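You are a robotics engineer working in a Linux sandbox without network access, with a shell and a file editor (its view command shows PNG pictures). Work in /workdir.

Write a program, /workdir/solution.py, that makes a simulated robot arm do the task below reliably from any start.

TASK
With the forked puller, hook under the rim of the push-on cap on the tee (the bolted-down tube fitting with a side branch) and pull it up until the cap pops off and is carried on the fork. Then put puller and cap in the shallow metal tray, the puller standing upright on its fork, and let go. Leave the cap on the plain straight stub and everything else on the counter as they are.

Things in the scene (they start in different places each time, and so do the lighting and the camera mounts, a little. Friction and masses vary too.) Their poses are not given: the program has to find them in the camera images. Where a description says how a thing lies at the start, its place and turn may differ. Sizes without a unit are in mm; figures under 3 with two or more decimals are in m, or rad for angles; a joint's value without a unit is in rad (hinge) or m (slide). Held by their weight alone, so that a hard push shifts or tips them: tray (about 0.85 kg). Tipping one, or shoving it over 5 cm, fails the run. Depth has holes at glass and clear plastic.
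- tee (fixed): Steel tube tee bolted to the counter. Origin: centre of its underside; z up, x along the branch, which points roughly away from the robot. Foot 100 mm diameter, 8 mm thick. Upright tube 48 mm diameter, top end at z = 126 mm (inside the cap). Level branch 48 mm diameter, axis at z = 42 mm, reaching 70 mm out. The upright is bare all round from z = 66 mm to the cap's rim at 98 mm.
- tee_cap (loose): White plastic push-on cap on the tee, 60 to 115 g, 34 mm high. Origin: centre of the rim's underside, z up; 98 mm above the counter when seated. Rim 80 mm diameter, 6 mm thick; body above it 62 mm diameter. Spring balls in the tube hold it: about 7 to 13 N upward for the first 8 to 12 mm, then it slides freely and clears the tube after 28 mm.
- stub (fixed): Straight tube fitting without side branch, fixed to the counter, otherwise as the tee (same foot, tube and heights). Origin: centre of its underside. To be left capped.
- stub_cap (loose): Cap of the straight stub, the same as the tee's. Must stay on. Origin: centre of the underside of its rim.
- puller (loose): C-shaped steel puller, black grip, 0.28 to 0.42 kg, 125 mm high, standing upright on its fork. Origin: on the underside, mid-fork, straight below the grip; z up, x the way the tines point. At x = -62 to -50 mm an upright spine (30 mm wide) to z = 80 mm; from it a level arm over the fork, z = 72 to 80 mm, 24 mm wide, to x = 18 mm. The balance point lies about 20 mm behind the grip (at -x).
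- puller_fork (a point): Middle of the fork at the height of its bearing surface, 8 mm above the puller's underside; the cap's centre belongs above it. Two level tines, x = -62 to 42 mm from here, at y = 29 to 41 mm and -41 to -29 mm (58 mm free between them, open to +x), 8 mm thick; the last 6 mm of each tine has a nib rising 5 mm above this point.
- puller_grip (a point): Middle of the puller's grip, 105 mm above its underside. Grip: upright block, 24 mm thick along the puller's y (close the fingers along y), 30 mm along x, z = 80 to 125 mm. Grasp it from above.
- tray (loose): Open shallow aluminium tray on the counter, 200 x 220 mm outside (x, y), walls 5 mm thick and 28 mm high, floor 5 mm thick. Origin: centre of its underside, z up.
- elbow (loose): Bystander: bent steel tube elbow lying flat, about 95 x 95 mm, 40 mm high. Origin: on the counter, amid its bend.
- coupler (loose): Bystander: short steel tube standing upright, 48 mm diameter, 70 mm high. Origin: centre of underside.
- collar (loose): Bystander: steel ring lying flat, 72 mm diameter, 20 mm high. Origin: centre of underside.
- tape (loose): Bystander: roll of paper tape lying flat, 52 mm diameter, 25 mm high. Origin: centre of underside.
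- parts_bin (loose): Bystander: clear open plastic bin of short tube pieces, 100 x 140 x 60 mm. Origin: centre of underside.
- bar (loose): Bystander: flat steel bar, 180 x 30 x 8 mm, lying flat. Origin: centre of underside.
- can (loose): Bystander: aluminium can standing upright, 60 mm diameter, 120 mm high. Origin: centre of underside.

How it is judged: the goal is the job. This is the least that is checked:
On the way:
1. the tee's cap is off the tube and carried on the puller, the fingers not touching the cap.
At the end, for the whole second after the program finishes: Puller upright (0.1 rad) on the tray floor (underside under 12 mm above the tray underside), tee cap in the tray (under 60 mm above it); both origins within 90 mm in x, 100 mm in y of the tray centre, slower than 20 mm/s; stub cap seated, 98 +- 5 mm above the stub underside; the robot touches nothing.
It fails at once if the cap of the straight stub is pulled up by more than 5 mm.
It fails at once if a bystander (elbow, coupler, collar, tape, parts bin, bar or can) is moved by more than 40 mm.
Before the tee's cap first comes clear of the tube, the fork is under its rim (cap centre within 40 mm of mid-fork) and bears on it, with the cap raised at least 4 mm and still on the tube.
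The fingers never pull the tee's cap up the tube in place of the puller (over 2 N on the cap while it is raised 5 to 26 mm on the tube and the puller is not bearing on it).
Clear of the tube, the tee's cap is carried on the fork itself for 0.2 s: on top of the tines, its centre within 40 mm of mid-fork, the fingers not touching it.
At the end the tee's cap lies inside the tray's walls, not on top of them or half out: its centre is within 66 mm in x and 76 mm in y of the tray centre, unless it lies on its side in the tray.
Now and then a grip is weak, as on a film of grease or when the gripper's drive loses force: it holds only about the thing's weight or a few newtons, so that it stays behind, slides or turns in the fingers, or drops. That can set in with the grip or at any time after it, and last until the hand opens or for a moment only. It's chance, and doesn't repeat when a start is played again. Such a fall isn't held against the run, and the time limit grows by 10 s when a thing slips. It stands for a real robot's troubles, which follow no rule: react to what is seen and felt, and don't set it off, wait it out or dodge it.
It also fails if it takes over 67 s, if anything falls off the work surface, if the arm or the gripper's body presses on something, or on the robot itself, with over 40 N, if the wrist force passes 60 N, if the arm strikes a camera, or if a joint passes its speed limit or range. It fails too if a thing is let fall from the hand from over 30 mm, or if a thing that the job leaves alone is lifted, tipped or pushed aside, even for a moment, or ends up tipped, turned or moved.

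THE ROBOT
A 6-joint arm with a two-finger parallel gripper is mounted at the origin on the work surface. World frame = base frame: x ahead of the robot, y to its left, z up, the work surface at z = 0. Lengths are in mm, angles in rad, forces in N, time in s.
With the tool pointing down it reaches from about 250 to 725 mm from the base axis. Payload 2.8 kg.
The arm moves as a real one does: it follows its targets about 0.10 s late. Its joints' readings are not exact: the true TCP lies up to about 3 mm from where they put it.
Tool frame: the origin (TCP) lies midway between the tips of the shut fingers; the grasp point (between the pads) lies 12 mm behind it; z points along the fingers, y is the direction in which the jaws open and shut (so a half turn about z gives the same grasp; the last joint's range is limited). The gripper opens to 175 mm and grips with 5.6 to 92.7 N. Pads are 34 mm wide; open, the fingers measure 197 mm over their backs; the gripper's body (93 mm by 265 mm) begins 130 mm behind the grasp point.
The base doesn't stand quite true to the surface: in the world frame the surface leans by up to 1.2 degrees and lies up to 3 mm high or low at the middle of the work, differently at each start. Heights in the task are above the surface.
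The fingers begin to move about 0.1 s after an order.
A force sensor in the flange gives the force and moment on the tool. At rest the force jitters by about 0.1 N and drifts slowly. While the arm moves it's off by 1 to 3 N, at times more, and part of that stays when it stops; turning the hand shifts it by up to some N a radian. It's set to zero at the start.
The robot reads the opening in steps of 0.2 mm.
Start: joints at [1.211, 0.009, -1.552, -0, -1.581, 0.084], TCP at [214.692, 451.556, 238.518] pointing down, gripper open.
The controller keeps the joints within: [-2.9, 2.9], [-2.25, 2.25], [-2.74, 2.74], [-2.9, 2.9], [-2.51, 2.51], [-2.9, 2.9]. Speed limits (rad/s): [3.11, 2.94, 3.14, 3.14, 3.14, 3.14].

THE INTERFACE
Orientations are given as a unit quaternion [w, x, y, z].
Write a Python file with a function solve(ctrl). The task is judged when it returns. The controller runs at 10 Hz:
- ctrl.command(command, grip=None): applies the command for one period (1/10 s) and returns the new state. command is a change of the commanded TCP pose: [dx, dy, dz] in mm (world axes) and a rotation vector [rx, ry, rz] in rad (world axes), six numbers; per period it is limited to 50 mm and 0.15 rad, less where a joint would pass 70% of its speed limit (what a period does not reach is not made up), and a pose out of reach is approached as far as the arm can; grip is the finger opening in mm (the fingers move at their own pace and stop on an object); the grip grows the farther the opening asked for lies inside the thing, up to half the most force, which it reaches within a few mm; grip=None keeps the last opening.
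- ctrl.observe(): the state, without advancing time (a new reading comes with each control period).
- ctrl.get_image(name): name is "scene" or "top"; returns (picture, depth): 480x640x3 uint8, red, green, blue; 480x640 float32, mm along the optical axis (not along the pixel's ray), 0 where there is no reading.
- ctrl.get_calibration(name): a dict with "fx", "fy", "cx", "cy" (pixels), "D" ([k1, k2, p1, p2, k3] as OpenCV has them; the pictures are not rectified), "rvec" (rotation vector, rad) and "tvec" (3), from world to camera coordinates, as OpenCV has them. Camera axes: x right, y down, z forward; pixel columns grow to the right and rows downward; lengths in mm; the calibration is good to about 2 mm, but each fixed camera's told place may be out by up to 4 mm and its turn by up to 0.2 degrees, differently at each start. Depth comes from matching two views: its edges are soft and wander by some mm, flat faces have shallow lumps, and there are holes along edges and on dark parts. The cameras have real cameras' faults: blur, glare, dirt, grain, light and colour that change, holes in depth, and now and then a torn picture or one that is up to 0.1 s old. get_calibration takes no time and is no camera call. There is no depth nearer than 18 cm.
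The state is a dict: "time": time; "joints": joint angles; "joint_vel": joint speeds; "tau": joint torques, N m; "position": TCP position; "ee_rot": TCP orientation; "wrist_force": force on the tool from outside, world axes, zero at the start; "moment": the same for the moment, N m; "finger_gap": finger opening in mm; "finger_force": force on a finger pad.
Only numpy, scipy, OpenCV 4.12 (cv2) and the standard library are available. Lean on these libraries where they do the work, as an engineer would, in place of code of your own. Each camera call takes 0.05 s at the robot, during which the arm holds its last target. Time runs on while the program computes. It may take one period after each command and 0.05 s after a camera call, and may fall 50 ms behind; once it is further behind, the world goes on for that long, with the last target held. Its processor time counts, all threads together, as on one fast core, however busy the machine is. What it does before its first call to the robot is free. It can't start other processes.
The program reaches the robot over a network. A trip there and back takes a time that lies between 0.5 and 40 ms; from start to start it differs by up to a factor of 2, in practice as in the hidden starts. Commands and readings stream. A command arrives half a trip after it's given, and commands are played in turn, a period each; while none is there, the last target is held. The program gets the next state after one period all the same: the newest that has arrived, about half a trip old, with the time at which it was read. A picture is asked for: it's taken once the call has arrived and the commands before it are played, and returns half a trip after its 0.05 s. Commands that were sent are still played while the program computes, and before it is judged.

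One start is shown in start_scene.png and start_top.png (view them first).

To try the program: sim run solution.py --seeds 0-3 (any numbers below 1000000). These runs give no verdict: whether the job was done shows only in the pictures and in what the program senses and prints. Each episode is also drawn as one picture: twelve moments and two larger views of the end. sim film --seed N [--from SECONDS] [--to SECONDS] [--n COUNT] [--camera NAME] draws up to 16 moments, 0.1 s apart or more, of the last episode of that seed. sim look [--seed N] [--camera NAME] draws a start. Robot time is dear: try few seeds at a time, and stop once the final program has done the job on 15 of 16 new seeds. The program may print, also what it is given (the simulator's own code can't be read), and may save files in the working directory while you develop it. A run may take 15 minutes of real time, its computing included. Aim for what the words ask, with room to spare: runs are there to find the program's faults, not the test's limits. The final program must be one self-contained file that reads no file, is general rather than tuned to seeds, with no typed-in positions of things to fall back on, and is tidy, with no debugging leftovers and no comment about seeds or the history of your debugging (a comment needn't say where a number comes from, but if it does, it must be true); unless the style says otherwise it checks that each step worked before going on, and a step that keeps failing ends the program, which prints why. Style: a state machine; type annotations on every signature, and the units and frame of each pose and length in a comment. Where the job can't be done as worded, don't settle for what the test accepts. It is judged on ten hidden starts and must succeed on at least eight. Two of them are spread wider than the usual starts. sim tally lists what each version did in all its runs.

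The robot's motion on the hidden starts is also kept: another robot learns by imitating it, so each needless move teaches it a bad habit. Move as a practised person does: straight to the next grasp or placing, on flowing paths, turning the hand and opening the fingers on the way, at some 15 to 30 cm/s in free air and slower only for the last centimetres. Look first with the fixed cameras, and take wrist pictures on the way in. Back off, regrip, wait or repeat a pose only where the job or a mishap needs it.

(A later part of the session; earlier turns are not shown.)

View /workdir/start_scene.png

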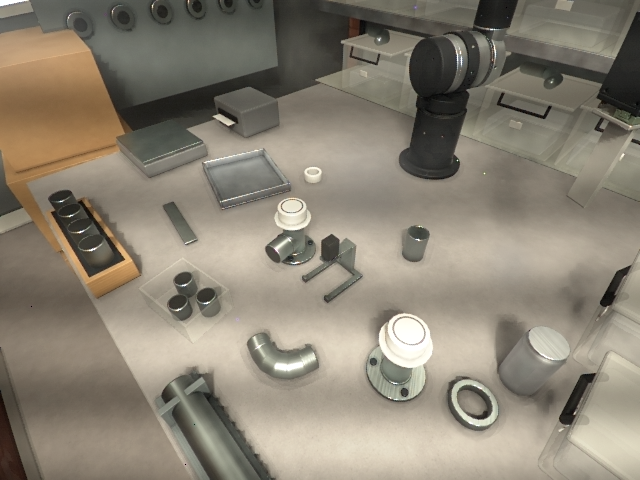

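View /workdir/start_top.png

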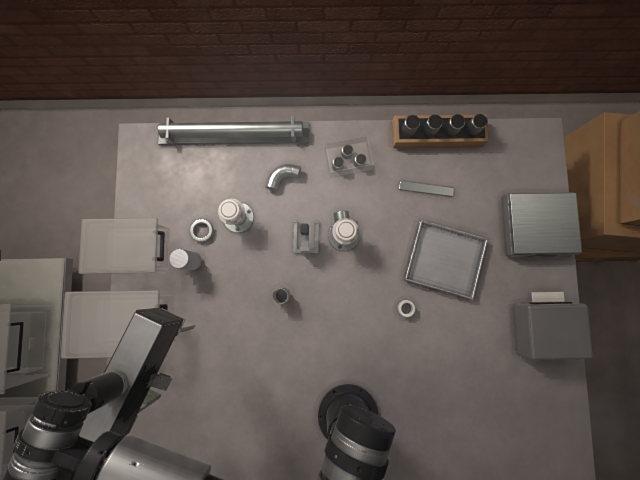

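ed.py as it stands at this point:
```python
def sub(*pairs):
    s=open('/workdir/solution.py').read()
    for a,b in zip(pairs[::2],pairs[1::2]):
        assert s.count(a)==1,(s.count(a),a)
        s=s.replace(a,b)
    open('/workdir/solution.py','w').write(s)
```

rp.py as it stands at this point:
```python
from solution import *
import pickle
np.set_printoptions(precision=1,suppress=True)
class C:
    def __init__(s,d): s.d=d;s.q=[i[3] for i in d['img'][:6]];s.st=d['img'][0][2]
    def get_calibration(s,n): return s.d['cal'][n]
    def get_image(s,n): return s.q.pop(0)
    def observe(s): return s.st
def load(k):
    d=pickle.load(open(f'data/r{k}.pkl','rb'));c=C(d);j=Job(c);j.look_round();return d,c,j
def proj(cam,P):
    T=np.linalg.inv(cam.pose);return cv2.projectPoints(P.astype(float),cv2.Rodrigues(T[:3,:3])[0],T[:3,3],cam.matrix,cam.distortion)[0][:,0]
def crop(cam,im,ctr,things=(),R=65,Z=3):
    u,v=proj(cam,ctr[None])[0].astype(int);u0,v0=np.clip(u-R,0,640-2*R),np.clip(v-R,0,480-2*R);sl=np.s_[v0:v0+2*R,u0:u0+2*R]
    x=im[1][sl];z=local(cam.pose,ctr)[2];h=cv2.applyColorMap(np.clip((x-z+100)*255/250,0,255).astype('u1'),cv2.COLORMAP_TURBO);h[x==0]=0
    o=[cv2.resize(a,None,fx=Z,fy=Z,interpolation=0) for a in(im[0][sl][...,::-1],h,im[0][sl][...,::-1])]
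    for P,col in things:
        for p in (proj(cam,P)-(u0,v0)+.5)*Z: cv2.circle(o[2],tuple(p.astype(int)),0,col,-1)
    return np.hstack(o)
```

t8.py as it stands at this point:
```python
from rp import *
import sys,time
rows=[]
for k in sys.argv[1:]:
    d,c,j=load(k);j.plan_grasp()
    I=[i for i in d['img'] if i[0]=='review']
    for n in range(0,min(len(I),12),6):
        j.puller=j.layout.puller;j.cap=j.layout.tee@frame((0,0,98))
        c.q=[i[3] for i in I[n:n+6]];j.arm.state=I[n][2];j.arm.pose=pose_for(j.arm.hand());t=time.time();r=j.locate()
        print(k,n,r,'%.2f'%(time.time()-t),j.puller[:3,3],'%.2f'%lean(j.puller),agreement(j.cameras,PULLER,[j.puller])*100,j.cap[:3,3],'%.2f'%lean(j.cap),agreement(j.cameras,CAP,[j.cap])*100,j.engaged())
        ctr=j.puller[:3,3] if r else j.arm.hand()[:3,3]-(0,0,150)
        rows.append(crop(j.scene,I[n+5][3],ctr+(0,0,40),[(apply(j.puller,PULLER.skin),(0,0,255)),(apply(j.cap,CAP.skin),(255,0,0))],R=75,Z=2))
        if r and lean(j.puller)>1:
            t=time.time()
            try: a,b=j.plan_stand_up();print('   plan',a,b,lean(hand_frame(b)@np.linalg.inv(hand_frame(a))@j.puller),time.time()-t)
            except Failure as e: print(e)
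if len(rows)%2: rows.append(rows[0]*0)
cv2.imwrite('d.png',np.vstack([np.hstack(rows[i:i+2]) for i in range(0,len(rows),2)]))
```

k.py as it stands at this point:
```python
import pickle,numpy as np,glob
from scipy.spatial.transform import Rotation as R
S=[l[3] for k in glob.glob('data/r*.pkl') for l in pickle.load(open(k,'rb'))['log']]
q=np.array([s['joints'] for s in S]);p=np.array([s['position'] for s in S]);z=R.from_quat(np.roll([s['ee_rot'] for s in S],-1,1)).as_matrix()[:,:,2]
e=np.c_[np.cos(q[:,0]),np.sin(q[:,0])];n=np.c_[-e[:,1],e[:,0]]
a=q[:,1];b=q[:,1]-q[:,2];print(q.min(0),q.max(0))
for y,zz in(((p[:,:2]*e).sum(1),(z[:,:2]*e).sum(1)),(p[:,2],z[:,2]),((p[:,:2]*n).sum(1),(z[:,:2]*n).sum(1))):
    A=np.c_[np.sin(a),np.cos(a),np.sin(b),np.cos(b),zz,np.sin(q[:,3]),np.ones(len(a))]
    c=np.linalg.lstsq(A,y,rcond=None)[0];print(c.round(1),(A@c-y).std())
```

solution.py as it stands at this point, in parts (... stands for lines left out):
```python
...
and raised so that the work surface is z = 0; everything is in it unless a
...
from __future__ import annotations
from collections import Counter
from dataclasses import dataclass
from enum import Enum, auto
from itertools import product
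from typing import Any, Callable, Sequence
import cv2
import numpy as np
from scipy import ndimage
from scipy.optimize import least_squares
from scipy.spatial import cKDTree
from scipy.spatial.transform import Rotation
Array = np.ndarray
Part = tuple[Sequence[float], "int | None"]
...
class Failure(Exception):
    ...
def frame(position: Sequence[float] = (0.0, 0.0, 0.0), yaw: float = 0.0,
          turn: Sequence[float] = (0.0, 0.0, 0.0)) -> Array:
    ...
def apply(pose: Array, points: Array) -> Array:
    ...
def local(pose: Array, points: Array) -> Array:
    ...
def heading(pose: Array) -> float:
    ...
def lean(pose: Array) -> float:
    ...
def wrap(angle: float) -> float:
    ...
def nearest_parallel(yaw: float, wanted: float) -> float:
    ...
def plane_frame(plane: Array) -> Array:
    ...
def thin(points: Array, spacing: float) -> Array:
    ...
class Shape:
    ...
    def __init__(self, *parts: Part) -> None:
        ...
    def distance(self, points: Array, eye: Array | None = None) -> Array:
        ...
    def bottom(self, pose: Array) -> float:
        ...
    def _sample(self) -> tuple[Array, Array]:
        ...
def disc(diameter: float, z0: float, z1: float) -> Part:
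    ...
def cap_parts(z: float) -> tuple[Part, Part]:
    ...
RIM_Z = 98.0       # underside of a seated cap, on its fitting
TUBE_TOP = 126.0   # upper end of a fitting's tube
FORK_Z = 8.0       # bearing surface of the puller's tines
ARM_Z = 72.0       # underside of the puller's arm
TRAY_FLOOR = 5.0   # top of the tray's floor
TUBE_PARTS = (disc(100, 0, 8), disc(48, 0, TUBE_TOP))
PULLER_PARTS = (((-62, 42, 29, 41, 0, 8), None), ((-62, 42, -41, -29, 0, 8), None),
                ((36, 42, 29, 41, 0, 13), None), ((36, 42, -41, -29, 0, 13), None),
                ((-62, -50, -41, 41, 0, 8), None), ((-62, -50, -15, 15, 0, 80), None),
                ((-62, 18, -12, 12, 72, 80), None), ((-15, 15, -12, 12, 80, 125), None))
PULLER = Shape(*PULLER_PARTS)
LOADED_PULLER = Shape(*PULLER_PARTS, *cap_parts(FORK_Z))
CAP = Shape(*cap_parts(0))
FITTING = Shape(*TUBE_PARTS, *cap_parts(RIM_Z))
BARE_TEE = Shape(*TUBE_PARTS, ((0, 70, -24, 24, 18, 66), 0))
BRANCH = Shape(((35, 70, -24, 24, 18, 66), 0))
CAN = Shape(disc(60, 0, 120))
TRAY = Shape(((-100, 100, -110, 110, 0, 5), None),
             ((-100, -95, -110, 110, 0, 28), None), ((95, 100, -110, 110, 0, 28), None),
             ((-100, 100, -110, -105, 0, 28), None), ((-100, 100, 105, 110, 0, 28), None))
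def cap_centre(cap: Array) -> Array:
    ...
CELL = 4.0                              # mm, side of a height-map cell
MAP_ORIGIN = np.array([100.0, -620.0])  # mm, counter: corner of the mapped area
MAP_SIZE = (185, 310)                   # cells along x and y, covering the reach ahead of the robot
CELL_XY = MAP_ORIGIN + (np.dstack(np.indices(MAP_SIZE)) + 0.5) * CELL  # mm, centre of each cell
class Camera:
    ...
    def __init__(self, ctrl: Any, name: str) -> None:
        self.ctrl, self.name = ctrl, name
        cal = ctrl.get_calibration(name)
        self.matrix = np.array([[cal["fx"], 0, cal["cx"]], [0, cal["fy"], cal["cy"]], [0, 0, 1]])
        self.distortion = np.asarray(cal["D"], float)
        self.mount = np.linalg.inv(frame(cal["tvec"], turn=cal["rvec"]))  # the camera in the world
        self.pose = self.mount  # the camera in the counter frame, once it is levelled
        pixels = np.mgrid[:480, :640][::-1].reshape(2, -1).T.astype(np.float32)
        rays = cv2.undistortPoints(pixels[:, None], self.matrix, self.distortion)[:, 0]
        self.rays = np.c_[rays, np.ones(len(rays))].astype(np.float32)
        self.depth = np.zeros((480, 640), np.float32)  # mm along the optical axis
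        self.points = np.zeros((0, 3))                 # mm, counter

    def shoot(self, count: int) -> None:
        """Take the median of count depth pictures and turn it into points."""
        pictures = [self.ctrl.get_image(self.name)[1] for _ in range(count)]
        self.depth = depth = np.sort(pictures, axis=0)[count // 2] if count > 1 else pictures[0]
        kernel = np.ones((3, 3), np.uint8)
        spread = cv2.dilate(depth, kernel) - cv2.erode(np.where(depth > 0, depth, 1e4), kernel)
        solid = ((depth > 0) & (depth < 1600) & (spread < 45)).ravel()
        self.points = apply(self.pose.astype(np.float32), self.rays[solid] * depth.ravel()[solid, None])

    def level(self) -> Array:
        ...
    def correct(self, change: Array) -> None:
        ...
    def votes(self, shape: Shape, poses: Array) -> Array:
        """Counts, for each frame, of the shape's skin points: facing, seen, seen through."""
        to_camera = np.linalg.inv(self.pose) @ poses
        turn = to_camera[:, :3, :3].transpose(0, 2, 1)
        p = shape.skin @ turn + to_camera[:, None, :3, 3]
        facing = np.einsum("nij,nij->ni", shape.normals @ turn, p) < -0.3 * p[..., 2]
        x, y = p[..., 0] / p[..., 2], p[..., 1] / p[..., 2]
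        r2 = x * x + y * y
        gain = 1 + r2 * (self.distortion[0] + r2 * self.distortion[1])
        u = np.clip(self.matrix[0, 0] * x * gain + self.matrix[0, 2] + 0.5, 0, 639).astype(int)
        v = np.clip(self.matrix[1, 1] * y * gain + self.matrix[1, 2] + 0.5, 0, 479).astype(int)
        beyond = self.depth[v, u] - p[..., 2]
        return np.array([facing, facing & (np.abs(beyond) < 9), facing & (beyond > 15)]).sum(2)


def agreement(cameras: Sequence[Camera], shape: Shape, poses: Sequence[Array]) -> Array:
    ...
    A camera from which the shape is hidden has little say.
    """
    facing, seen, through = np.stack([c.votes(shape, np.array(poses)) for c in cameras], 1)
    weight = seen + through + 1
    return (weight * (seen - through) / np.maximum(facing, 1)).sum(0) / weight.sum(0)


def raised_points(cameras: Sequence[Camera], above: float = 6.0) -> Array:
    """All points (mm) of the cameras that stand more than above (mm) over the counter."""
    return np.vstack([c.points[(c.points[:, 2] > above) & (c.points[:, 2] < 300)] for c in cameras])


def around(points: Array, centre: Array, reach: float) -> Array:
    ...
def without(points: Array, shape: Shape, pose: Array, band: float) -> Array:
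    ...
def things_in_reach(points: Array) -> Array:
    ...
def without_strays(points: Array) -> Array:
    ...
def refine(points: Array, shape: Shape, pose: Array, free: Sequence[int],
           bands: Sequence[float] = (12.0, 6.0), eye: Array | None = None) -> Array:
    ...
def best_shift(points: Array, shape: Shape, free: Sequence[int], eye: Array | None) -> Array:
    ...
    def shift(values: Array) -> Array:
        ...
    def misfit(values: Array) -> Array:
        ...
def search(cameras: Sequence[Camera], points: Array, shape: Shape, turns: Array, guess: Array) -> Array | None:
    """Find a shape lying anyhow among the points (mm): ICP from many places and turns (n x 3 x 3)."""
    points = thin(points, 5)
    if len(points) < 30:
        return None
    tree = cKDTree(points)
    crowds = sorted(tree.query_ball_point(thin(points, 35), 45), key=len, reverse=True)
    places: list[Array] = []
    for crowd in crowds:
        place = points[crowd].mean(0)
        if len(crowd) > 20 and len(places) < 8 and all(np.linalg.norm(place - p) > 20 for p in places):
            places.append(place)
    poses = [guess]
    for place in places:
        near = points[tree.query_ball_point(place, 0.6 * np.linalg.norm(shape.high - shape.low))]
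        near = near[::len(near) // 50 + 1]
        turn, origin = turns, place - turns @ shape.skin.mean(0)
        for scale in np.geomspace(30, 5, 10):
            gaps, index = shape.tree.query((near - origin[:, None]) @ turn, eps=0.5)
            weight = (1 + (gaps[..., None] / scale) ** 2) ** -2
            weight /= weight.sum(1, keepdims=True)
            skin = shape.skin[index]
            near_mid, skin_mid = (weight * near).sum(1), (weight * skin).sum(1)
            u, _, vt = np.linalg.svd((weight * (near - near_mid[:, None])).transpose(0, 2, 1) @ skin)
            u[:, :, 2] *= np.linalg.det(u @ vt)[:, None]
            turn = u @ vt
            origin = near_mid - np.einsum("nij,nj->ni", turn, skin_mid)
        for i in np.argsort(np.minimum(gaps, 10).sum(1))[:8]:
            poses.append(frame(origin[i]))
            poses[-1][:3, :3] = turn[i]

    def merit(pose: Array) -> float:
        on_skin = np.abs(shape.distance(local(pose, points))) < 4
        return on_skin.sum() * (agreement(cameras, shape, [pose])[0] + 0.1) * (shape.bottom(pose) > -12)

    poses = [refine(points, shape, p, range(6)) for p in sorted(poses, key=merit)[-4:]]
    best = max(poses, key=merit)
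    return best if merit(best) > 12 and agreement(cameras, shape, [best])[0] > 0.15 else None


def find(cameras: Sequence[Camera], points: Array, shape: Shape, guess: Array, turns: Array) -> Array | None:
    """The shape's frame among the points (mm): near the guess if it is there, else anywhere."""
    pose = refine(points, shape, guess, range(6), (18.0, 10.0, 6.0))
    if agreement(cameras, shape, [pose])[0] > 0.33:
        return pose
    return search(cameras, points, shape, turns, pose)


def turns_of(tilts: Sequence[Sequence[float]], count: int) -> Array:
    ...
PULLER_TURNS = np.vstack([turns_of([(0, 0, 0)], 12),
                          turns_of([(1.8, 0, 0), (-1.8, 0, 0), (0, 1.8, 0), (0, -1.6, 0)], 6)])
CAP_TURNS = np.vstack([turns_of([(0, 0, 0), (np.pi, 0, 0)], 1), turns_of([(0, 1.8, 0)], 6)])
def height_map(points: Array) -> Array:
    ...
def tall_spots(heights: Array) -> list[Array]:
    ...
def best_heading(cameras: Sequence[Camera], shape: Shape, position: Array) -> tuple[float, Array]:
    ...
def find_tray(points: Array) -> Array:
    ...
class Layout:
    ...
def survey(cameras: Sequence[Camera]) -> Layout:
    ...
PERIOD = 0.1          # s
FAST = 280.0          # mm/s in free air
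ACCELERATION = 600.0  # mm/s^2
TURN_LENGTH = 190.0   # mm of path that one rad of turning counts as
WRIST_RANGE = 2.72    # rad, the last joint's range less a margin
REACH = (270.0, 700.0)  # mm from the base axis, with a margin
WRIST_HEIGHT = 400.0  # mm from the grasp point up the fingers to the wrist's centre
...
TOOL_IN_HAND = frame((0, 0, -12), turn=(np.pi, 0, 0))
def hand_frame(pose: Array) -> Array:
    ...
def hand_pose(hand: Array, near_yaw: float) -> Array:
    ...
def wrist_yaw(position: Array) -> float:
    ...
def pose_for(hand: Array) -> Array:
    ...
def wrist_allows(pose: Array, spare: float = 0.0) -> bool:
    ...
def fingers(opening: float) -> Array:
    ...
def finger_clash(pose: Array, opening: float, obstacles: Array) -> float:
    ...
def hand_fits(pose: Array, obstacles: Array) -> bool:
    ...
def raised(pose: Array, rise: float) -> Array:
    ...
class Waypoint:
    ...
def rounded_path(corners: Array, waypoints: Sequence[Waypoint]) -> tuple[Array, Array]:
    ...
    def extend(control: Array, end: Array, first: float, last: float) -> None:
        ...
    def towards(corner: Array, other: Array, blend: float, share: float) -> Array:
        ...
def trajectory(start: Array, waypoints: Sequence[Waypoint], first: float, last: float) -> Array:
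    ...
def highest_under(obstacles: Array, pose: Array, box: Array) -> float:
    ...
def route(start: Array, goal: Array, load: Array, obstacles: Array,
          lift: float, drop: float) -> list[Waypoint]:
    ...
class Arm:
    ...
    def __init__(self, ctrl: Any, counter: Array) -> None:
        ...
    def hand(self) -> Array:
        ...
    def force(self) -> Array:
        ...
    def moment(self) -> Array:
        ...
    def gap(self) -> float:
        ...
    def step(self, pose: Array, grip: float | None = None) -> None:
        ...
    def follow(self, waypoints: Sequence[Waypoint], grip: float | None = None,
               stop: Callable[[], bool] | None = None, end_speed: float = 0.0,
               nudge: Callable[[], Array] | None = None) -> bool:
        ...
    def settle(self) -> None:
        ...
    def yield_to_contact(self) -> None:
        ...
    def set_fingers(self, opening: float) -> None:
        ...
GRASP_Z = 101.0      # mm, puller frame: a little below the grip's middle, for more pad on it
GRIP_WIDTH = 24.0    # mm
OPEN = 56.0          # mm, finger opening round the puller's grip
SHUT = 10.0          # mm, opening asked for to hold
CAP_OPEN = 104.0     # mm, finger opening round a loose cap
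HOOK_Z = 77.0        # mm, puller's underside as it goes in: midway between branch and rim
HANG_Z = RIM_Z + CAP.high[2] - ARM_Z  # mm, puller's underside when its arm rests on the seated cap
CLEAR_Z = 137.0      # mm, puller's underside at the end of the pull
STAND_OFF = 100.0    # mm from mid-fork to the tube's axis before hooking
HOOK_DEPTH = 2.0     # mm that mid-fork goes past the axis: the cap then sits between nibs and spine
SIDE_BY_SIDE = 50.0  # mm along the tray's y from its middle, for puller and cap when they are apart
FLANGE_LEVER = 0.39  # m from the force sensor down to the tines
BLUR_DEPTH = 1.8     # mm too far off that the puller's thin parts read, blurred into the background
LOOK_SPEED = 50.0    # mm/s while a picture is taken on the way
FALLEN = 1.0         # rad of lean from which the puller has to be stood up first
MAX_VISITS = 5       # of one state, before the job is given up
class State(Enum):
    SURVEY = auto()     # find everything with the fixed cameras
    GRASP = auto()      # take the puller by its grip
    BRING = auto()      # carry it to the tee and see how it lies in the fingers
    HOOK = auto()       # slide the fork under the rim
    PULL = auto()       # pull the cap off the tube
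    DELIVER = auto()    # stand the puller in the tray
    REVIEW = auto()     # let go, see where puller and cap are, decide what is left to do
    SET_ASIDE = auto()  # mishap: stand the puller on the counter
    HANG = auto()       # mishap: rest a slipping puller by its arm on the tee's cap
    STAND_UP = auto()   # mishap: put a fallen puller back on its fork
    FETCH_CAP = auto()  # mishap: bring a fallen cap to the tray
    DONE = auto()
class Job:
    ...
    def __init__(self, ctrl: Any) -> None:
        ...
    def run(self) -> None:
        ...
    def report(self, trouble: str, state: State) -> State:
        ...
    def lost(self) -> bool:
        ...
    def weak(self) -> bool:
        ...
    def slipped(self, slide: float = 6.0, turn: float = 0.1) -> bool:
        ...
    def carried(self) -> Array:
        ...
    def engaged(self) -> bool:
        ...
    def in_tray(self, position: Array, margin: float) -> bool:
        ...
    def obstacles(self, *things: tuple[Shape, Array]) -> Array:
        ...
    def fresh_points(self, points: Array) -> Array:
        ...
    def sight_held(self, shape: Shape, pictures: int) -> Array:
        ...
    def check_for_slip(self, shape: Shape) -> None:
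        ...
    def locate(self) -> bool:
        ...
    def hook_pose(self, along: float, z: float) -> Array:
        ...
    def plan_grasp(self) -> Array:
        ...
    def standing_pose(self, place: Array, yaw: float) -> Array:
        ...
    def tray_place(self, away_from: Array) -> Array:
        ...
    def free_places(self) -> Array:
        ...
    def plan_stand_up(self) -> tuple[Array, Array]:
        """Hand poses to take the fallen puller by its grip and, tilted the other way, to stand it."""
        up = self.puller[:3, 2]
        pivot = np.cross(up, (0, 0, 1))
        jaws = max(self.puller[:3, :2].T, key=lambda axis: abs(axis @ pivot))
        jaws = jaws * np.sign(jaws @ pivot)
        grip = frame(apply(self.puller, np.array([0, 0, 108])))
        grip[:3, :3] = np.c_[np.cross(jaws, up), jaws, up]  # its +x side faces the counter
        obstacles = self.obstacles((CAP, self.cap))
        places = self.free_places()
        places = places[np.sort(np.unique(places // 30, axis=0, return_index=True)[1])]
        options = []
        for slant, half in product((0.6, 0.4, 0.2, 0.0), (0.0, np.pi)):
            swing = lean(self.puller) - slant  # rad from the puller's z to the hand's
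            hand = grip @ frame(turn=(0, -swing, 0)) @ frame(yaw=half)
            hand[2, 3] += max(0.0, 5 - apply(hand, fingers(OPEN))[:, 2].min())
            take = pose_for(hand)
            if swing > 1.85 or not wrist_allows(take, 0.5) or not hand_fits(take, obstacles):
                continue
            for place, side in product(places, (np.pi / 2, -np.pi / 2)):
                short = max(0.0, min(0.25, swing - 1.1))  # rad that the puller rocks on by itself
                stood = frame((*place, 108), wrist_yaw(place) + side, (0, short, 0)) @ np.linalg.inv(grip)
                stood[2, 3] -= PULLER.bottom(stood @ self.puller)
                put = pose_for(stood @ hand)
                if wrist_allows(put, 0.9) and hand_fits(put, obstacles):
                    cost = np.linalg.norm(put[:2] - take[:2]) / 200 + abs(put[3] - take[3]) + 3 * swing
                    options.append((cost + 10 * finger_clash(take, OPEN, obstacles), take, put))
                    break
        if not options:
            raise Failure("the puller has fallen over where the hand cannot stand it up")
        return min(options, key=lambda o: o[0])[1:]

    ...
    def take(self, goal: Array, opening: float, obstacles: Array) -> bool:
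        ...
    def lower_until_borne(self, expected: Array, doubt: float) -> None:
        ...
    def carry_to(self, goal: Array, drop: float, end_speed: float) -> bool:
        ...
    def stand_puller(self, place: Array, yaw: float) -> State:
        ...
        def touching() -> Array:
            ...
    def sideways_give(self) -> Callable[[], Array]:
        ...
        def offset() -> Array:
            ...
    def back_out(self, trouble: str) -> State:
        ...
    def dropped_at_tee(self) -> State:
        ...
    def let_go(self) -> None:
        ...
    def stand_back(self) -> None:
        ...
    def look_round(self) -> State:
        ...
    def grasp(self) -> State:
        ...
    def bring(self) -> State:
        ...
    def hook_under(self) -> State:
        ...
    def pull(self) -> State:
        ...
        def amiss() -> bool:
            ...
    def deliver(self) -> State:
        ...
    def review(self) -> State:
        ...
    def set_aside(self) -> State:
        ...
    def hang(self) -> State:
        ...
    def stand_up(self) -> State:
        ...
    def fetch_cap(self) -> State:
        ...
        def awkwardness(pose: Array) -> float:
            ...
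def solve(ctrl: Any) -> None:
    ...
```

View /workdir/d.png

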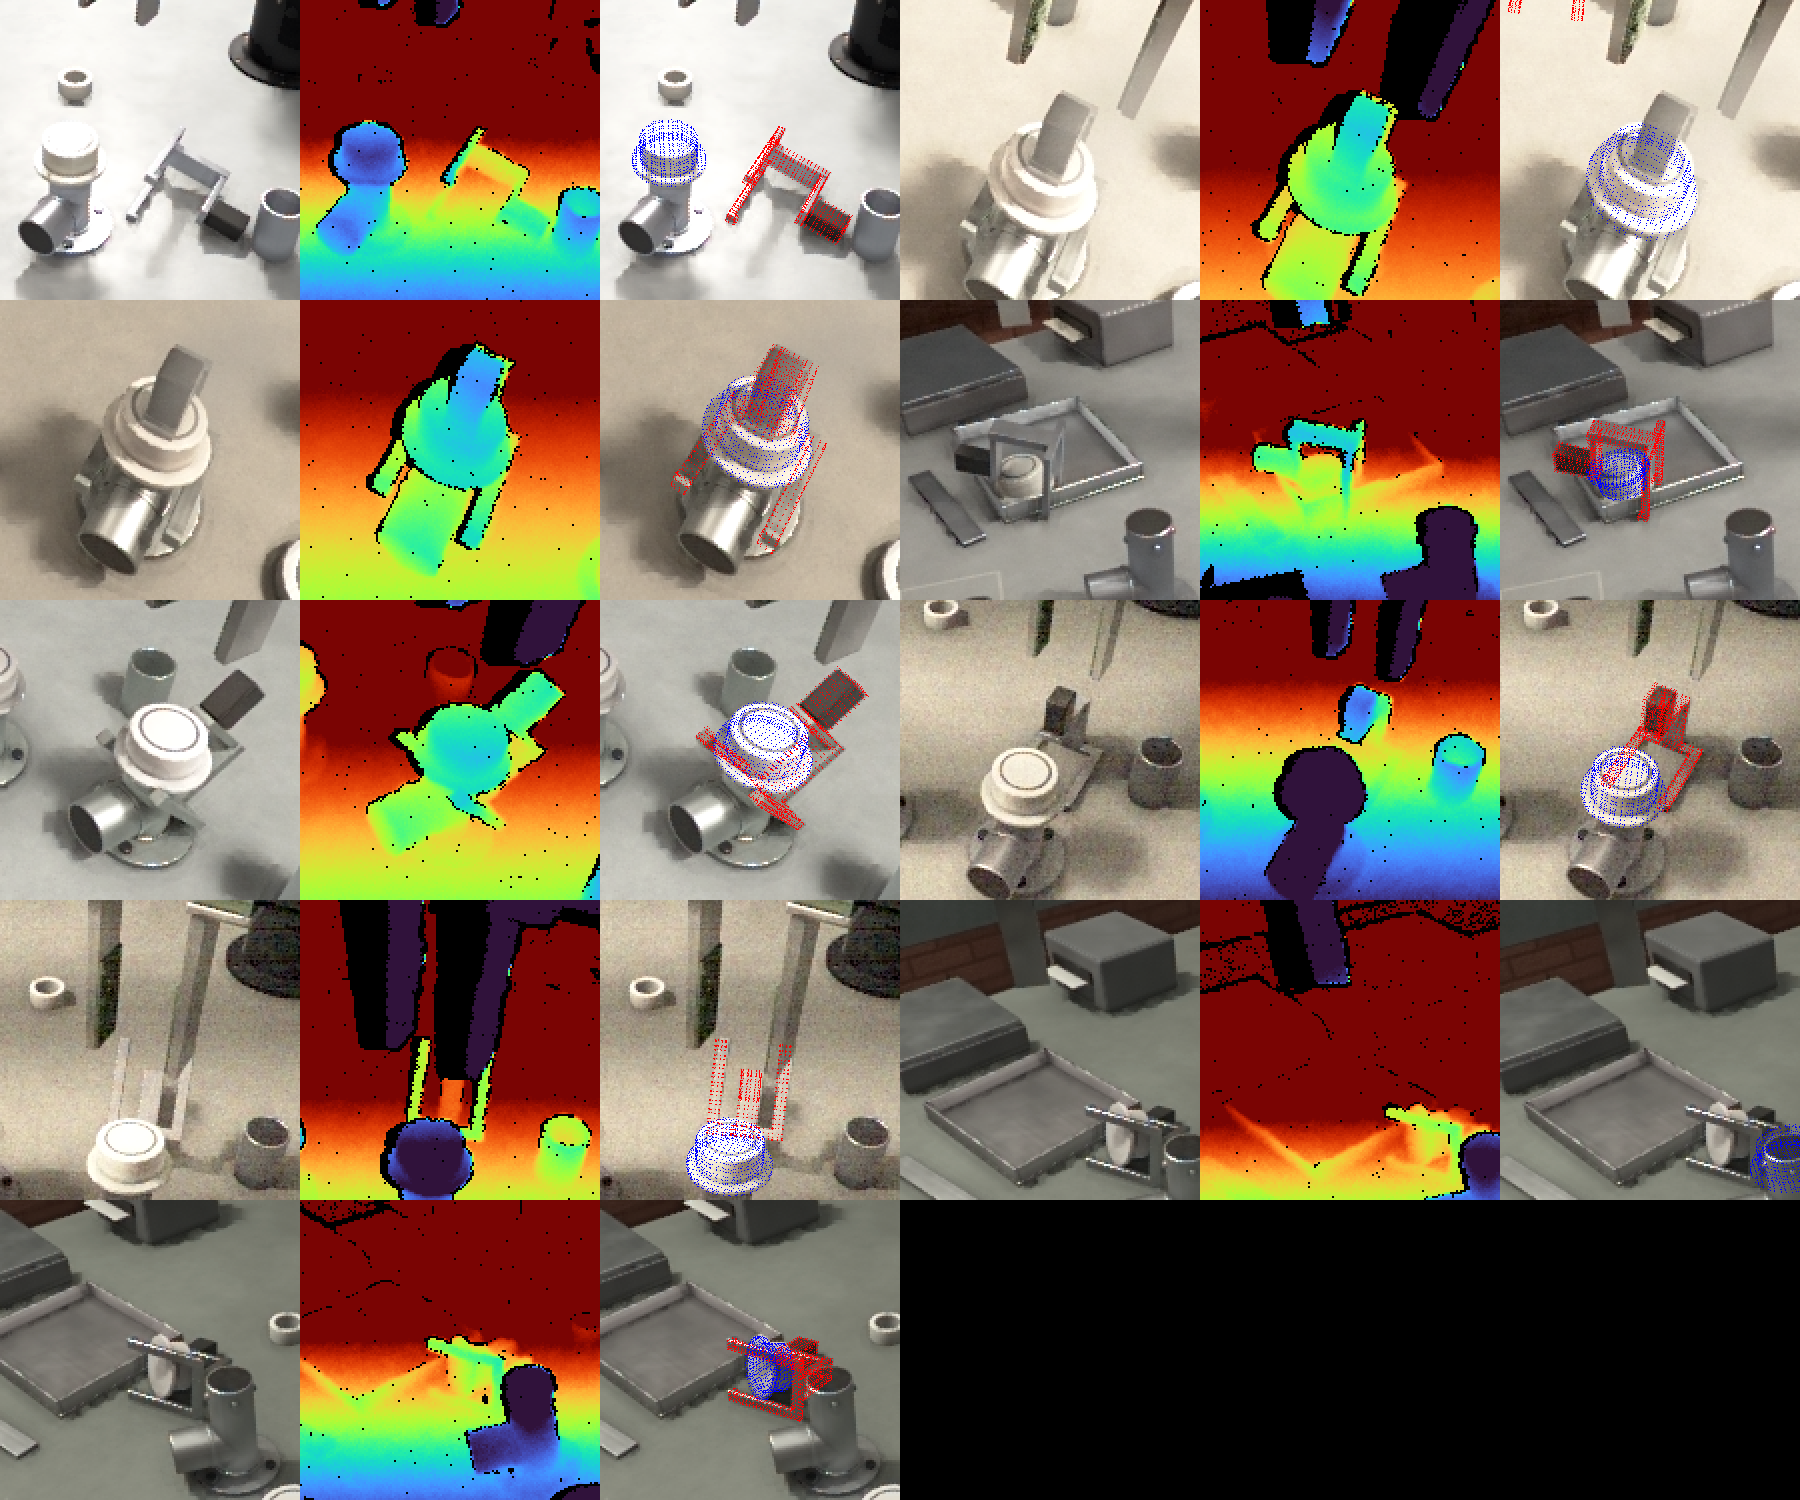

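```bash
cd /workdir; python3 - <<'E'
from ed import sub
sub("# its +x side faces the counter","# its +x side faces up","frame(turn=(0, -swing, 0))","frame(turn=(0, swing, 0))","side, (0, short, 0))","side, (0, -short, 0))",
"max(0.0, 5 - apply(hand, fingers(OPEN))[:, 2].min())","max(0.0, PULLER.bottom(self.puller) + 6 - apply(hand, fingers(OPEN))[:, 2].min())",
"def raised_points(",'''def confirmed(cameras: Sequence[Camera], shape: Shape, pose: Array, contrary: float) -> bool:
    """Whether a fair part of the shape is seen at the frame, and less than contrary times that seen through."""
    facing, seen, through = np.sum([c.votes(shape, pose[None])[:, 0] for c in cameras], axis=0)
    return seen > 0.1 * facing and through < contrary * seen


def raised_points(''',
"if agreement(cameras, shape, [pose])[0] > 0.33:","if confirmed(cameras, shape, pose, 0.25):",
"return best if merit(best) > 12 and agreement(cameras, shape, [best])[0] > 0.15 else None","return best if merit(best) > 8 and confirmed(cameras, shape, best, 0.5) else None")
s=open('/workdir/t8.py').read()
s=s.replace("        c.q=[i[3] for i in I","        if k=='60550': j.puller=j.hook@frame((0,0,60))\n        c.q=[i[3] for i in I").replace("        ctr=","        print('    ',[[m.votes(sh,p[None]).ravel().tolist() for m in j.cameras] for sh,p in((PULLER,j.puller),(CAP,j.cap))])\n        ctr=")
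open('/workdir/t8.py','w').write(s)
E
python3 t8.py 47121 60550 101053 78152 73917 70148 44522 62828
```

```text
47121 0 True 0.47 [417.   79.8  41. ] 1.82 [64.5] [515.1  46.1  99.9] 0.06 [54.5] False
     [[[507, 0, 0], [696, 492, 42]], [[269, 43, 24], [421, 291, 18]]]
   plan [381.  178.1  19.7  -1.2  -0.   -0.2] [379.2  45.  114.5  -1.3  -0.    1.4] 0.25000000000000333 0.22798490524291992
60550 0 True 0.44 [643.6 348.6  64.7] 0.15 [18.] [632.7 344.9 102. ] 0.13 [61.] True
     [[[486, 137, 93], [800, 227, 15]], [[274, 107, 17], [403, 296, 3]]]
60550 6 True 0.51 [644.2 348.5  64.6] 0.16 [16.7] [632.4 345.1 102.1] 0.13 [59.1] True
     [[[486, 167, 121], [800, 219, 13]], [[273, 118, 25], [403, 291, 4]]]
101053 0 True 0.64 [ 588.  -240.9   43. ] 1.38 [49.1] [ 612.6 -295.6   42.9] 3.05 [33.9] False
     [[[284, 90, 55], [564, 392, 46]], [[532, 170, 88], [613, 333, 49]]]
the puller has fallen over where the hand cannot stand it up
78152 0 True 0.37 [497.4 310.7  70.6] 0.88 [35.8] [484.9 313.7  99.7] 0.04 [76.] True
     [[[767, 156, 15], [682, 319, 14]], [[273, 0, 0], [404, 320, 12]]]
73917 0 True 0.28 [446.3 142.8   0.2] 0.00 [33.7] [553.8 198.   99.2] 0.04 [57.9] False
     [[[486, 58, 16], [789, 320, 9]], [[272, 145, 48], [404, 298, 7]]]
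73917 6 True 0.71 [443.3 119.6  99.4] 2.37 [31.8] [554.1 197.3 109.9] 0.11 [66.1] False
     [[[842, 475, 208], [513, 192, 27]], [[272, 75, 16], [421, 334, 5]]]
the puller has fallen over where the hand cannot stand it up
70148 0 False 0.21 [455.8 147.3   0. ] 0.00 [-32.7] [558.7 -14.   98. ] 0.00 [-45.] False
     [[[486, 195, 225], [957, 150, 605]], [[270, 45, 204], [422, 53, 180]]]
70148 6 True 0.44 [ 557.8 -166.6   40.4] 1.81 [53.5] [ 542.1 -185.7   38.5] 1.91 [64.8] False
     [[[400, 256, 50], [884, 502, 18]], [[195, 152, 7], [617, 406, 28]]]
   plan [ 461.  -206.5   23.7    0.4   -0.    -0.6] [355.8  55.1 110.7   1.8   0.    1.1] 0.11480625059996552 0.09640383720397949
44522 0 False 0.20 [576.8  49.3   0. ] 0.00 [-29.7] [567.9 315.2  98. ] 0.00 [-38.9] False
     [[[486, 195, 229], [800, 106, 476]], [[274, 48, 185], [407, 65, 180]]]
62828 0 False 0.18 [491.2  67.8   0. ] 0.00 [-31.1] [628.1 288.   98. ] 0.00 [-40.7] False
     [[[486, 172, 231], [728, 93, 427]], [[274, 47, 190], [393, 61, 176]]]
```

```bash
cd /workdir; python3 - <<'E'
from ed import sub
sub('''        beyond = self.depth[v, u] - p[..., 2]
        return np.array([facing, facing & (np.abs(beyond) < 9), facing & (beyond > 15)]).sum(2)''',
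'''        seen, through = np.abs(self.depth[v, u] - p[..., 2]) < 9, self.nearest[v, u] - p[..., 2] > 12
        return np.array([facing, facing & seen, facing & through & ~seen]).sum(2)''',
'''        spread = cv2.dilate(depth, kernel) - cv2.erode(np.where(depth > 0, depth, 1e4), kernel)
''','''        self.nearest = cv2.erode(depth, kernel)
        spread = cv2.dilate(depth, kernel) - cv2.erode(np.where(depth > 0, depth, 1e4), kernel)
''',
"        self.points = np.zeros((0, 3))  ","        self.nearest = self.depth                      # mm, the least depth round each pixel\n        self.points = np.zeros((0, 3))  ")
E
cat > t9.py <<'E'
from rp import *
import solution as S,glob
for f in sorted(glob.glob('data/r*.pkl')):
    d,c,j=load(f[6:-4]);o=[]
    for s in tall_spots(height_map(raised_points(j.cameras))):
        p=frame((*s,0));a=[agreement(j.cameras,x,[p])[0] for x in(FITTING,CAN)]+[best_heading(j.cameras,PULLER,p[:3,3])[0],best_heading(j.cameras,BRANCH,p[:3,3])[0]]
        o.append('%s %3d %3d %3d %3d'%('FCP'[np.argmax(a[:3])],*(np.array(a)*100)))
    print(*sorted(o),sep=' | ')
E
python3 t9.py; python3 t8.py 60550 101053 70148 44522 62828
cat > t10.py <<'E'
from rp import *
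import solution as S
d,c,j=load('101053');I=[i for i in d['img'] if i[0]=='review']
c.q=[i[3] for i in I[:6]];j.arm.state=I[0][2];j.arm.pose=pose_for(j.arm.hand());j.locate()
hf=S.hand_fits;n=0
def f(p,o):
    r=hf(p,o)
    if p[2]<90: print(p,r,apply(hand_frame(p),np.array([0,0,400])))
    return r
S.hand_fits=f
try: j.plan_stand_up()
except Failure: pass
d,c,j=load('44522');I=[i for i in d['img'] if i[0]=='review']
c.q=[i[3] for i in I[:6]];j.arm.state=I[0][2]
cf=S.confirmed
def g(cams,sh,p,k): print(p[:3,3],lean(p),[m.votes(sh,p[None]).ravel().tolist() for m in cams]);return cf(cams,sh,p,k)
S.confirmed=g;j.locate()
E
python3 t10.py
```

```text
C  22  86  19 -45 | F  62  39  20  73 | F  68  29  22 -51 | P -13 -25  10   0 | P -18 -45  58 -16
C  20  86  24 -60 | F  48  26  22  76 | F  68  37  24 -35 | P -11 -25  13   0 | P -17 -44  69 -15
C  19  85  23 -53 | F  57  36  24  73 | F  64  23  22 -57 | P -10 -28  14   0 | P -14 -29  70 -19
C  26  85  29 -23 | F  48  27  24  85 | F  61  30  20 -37 | P -10 -25  11   0 | P -17 -42  53 -11
C  24  83  25 -46 | F  50  26  19  81 | F  63  23  26 -58 | P -13 -26   9   0 | P -15 -23  52 -13
C  29  81  29 -23 | F  54  23  27  79 | F  68  27  24 -44 | P -12 -27  10   0 | P -16 -40  63 -15
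C  17  83  27 -61 | F  64  33  22  70 | F  66  30  24 -46 | P  -9 -24  13   0 | P -17 -44  56 -14
C  21  84  20 -44 | F  54  28  25  85 | F  68  31  25 -42 | P -12 -30  12   0 | P -17 -42  70 -17
C  20  83  20 -40 | F  63  34  21  71 | F  64  25  23 -62 | P -14 -28   7   0 | P -17 -43  58 -13
C  21  80  18 -46 | F  46  24  27  84 | F  67  27  26 -43 | P -10 -24  12   0 | P -16 -43  54 -20
C  22  86  23 -56 | F  54  29  24  75 | F  67  23  23 -49 | P -12 -27   9   0 | P -15 -43  74  -9
C  25  83  22 -54 | F  63  34  22  68 | F  67  23  24 -55 | P  -3 -23  18   2 | P -10 -24  12   0 | P -14 -38  74 -28
C  21  87  24 -25 | F  47  24  23  83 | F  67  31  23 -43 | P  -6 -35  16   2 | P -13 -24  10   0 | P -14 -41  61  -8
C  24  85  23 -34 | F  62  38  24  72 | F  64  26  24 -57 | P -11 -25  10   0 | P -12 -28  69 -15
C  22  82  19 -51 | F  54  29  25  85 | F  68  32  21 -52 | P  -1 -19  18   0 | P -12 -33  58 -22 | P -13 -26  11   0
C  16  84  22 -38 | F  62  37  23  69 | F  63  27  27 -53 | P -10 -26  12   0 | P -13 -35  71 -15
60550 0 True 0.18 [643.8 348.6  64.7] 0.15 [28.3] [632.7 344.9 102. ] 0.13 [64.3] True
     [[[486, 142, 3], [800, 225, 0]], [[274, 107, 0], [403, 296, 0]]]
60550 6 True 0.18 [643.9 348.4  64.7] 0.15 [29.6] [632.4 345.1 102.1] 0.13 [63.3] True
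     [[[486, 164, 11], [798, 224, 0]], [[273, 118, 3], [403, 291, 0]]]
101053 0 True 0.54 [ 588.  -240.9   43. ] 1.38 [61.2] [ 612.6 -295.6   42.9] 3.05 [39.9] False
     [[[284, 90, 7], [564, 392, 2]], [[532, 170, 59], [613, 333, 10]]]
the puller has fallen over where the hand cannot stand it up
70148 0 False 0.75 [455.8 147.3   0. ] 0.00 [-32.8] [558.7 -14.   98. ] 0.00 [-29.3] False
     [[[486, 195, 225], [957, 150, 606]], [[270, 45, 159], [422, 53, 108]]]
70148 6 True 0.62 [ 557.9 -166.5   40.2] 1.81 [58.9] [ 542.1 -185.7   38.5] 1.91 [68.7] False
     [[[400, 258, 4], [884, 500, 0]], [[195, 152, 0], [617, 406, 3]]]
   plan [ 461.  -206.5   23.4    0.4   -0.    -0.6] [355.8  54.9 110.7   1.8  -0.    1.1] 0.11466880915128905 0.14875221252441406
44522 0 True 0.61 [ 465.9 -266.9    5.3] 0.00 [44.2] [ 465.2 -271.8   46.5] 3.11 [38.5] False
     [[[486, 29, 0], [958, 449, 1]], [[440, 0, 0], [593, 325, 96]]]
62828 0 True 0.60 [ 471.3 -206.9   12.7] 0.00 [28.9] [ 471.7 -176.2   51.4] 1.90 [25.7] False
     [[[486, 94, 1], [716, 276, 48]], [[608, 215, 62], [439, 216, 101]]]
[ 663.4 -315.4   63.6   -0.8   -0.1    0.6] False [ 850.6 -448.   391.3]
[ 663.4 -315.4   63.6   -0.8   -0.1    0.4] False [ 805.6 -394.   429.1]
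[ 663.4 -315.4   63.6   -0.8   -0.1    0.2] False [ 754.9 -336.8  452.4]
[ 663.4 -315.4   63.6   -0.8   -0.1   -0. ] False [ 700.5 -278.8  460.2]
[567.9 315.2  98. ] 0.0 [[274, 48, 126], [407, 65, 129]]
[ 465.2 -271.8   46.5] 3.105875008490204 [[440, 0, 0], [593, 325, 96]]
[576.8  49.3   0. ] 0.0 [[486, 195, 229], [800, 106, 475]]
[ 465.9 -266.9    5.3] 0.02562341793075516 [[513, 29, 0], [958, 451, 1]]
```

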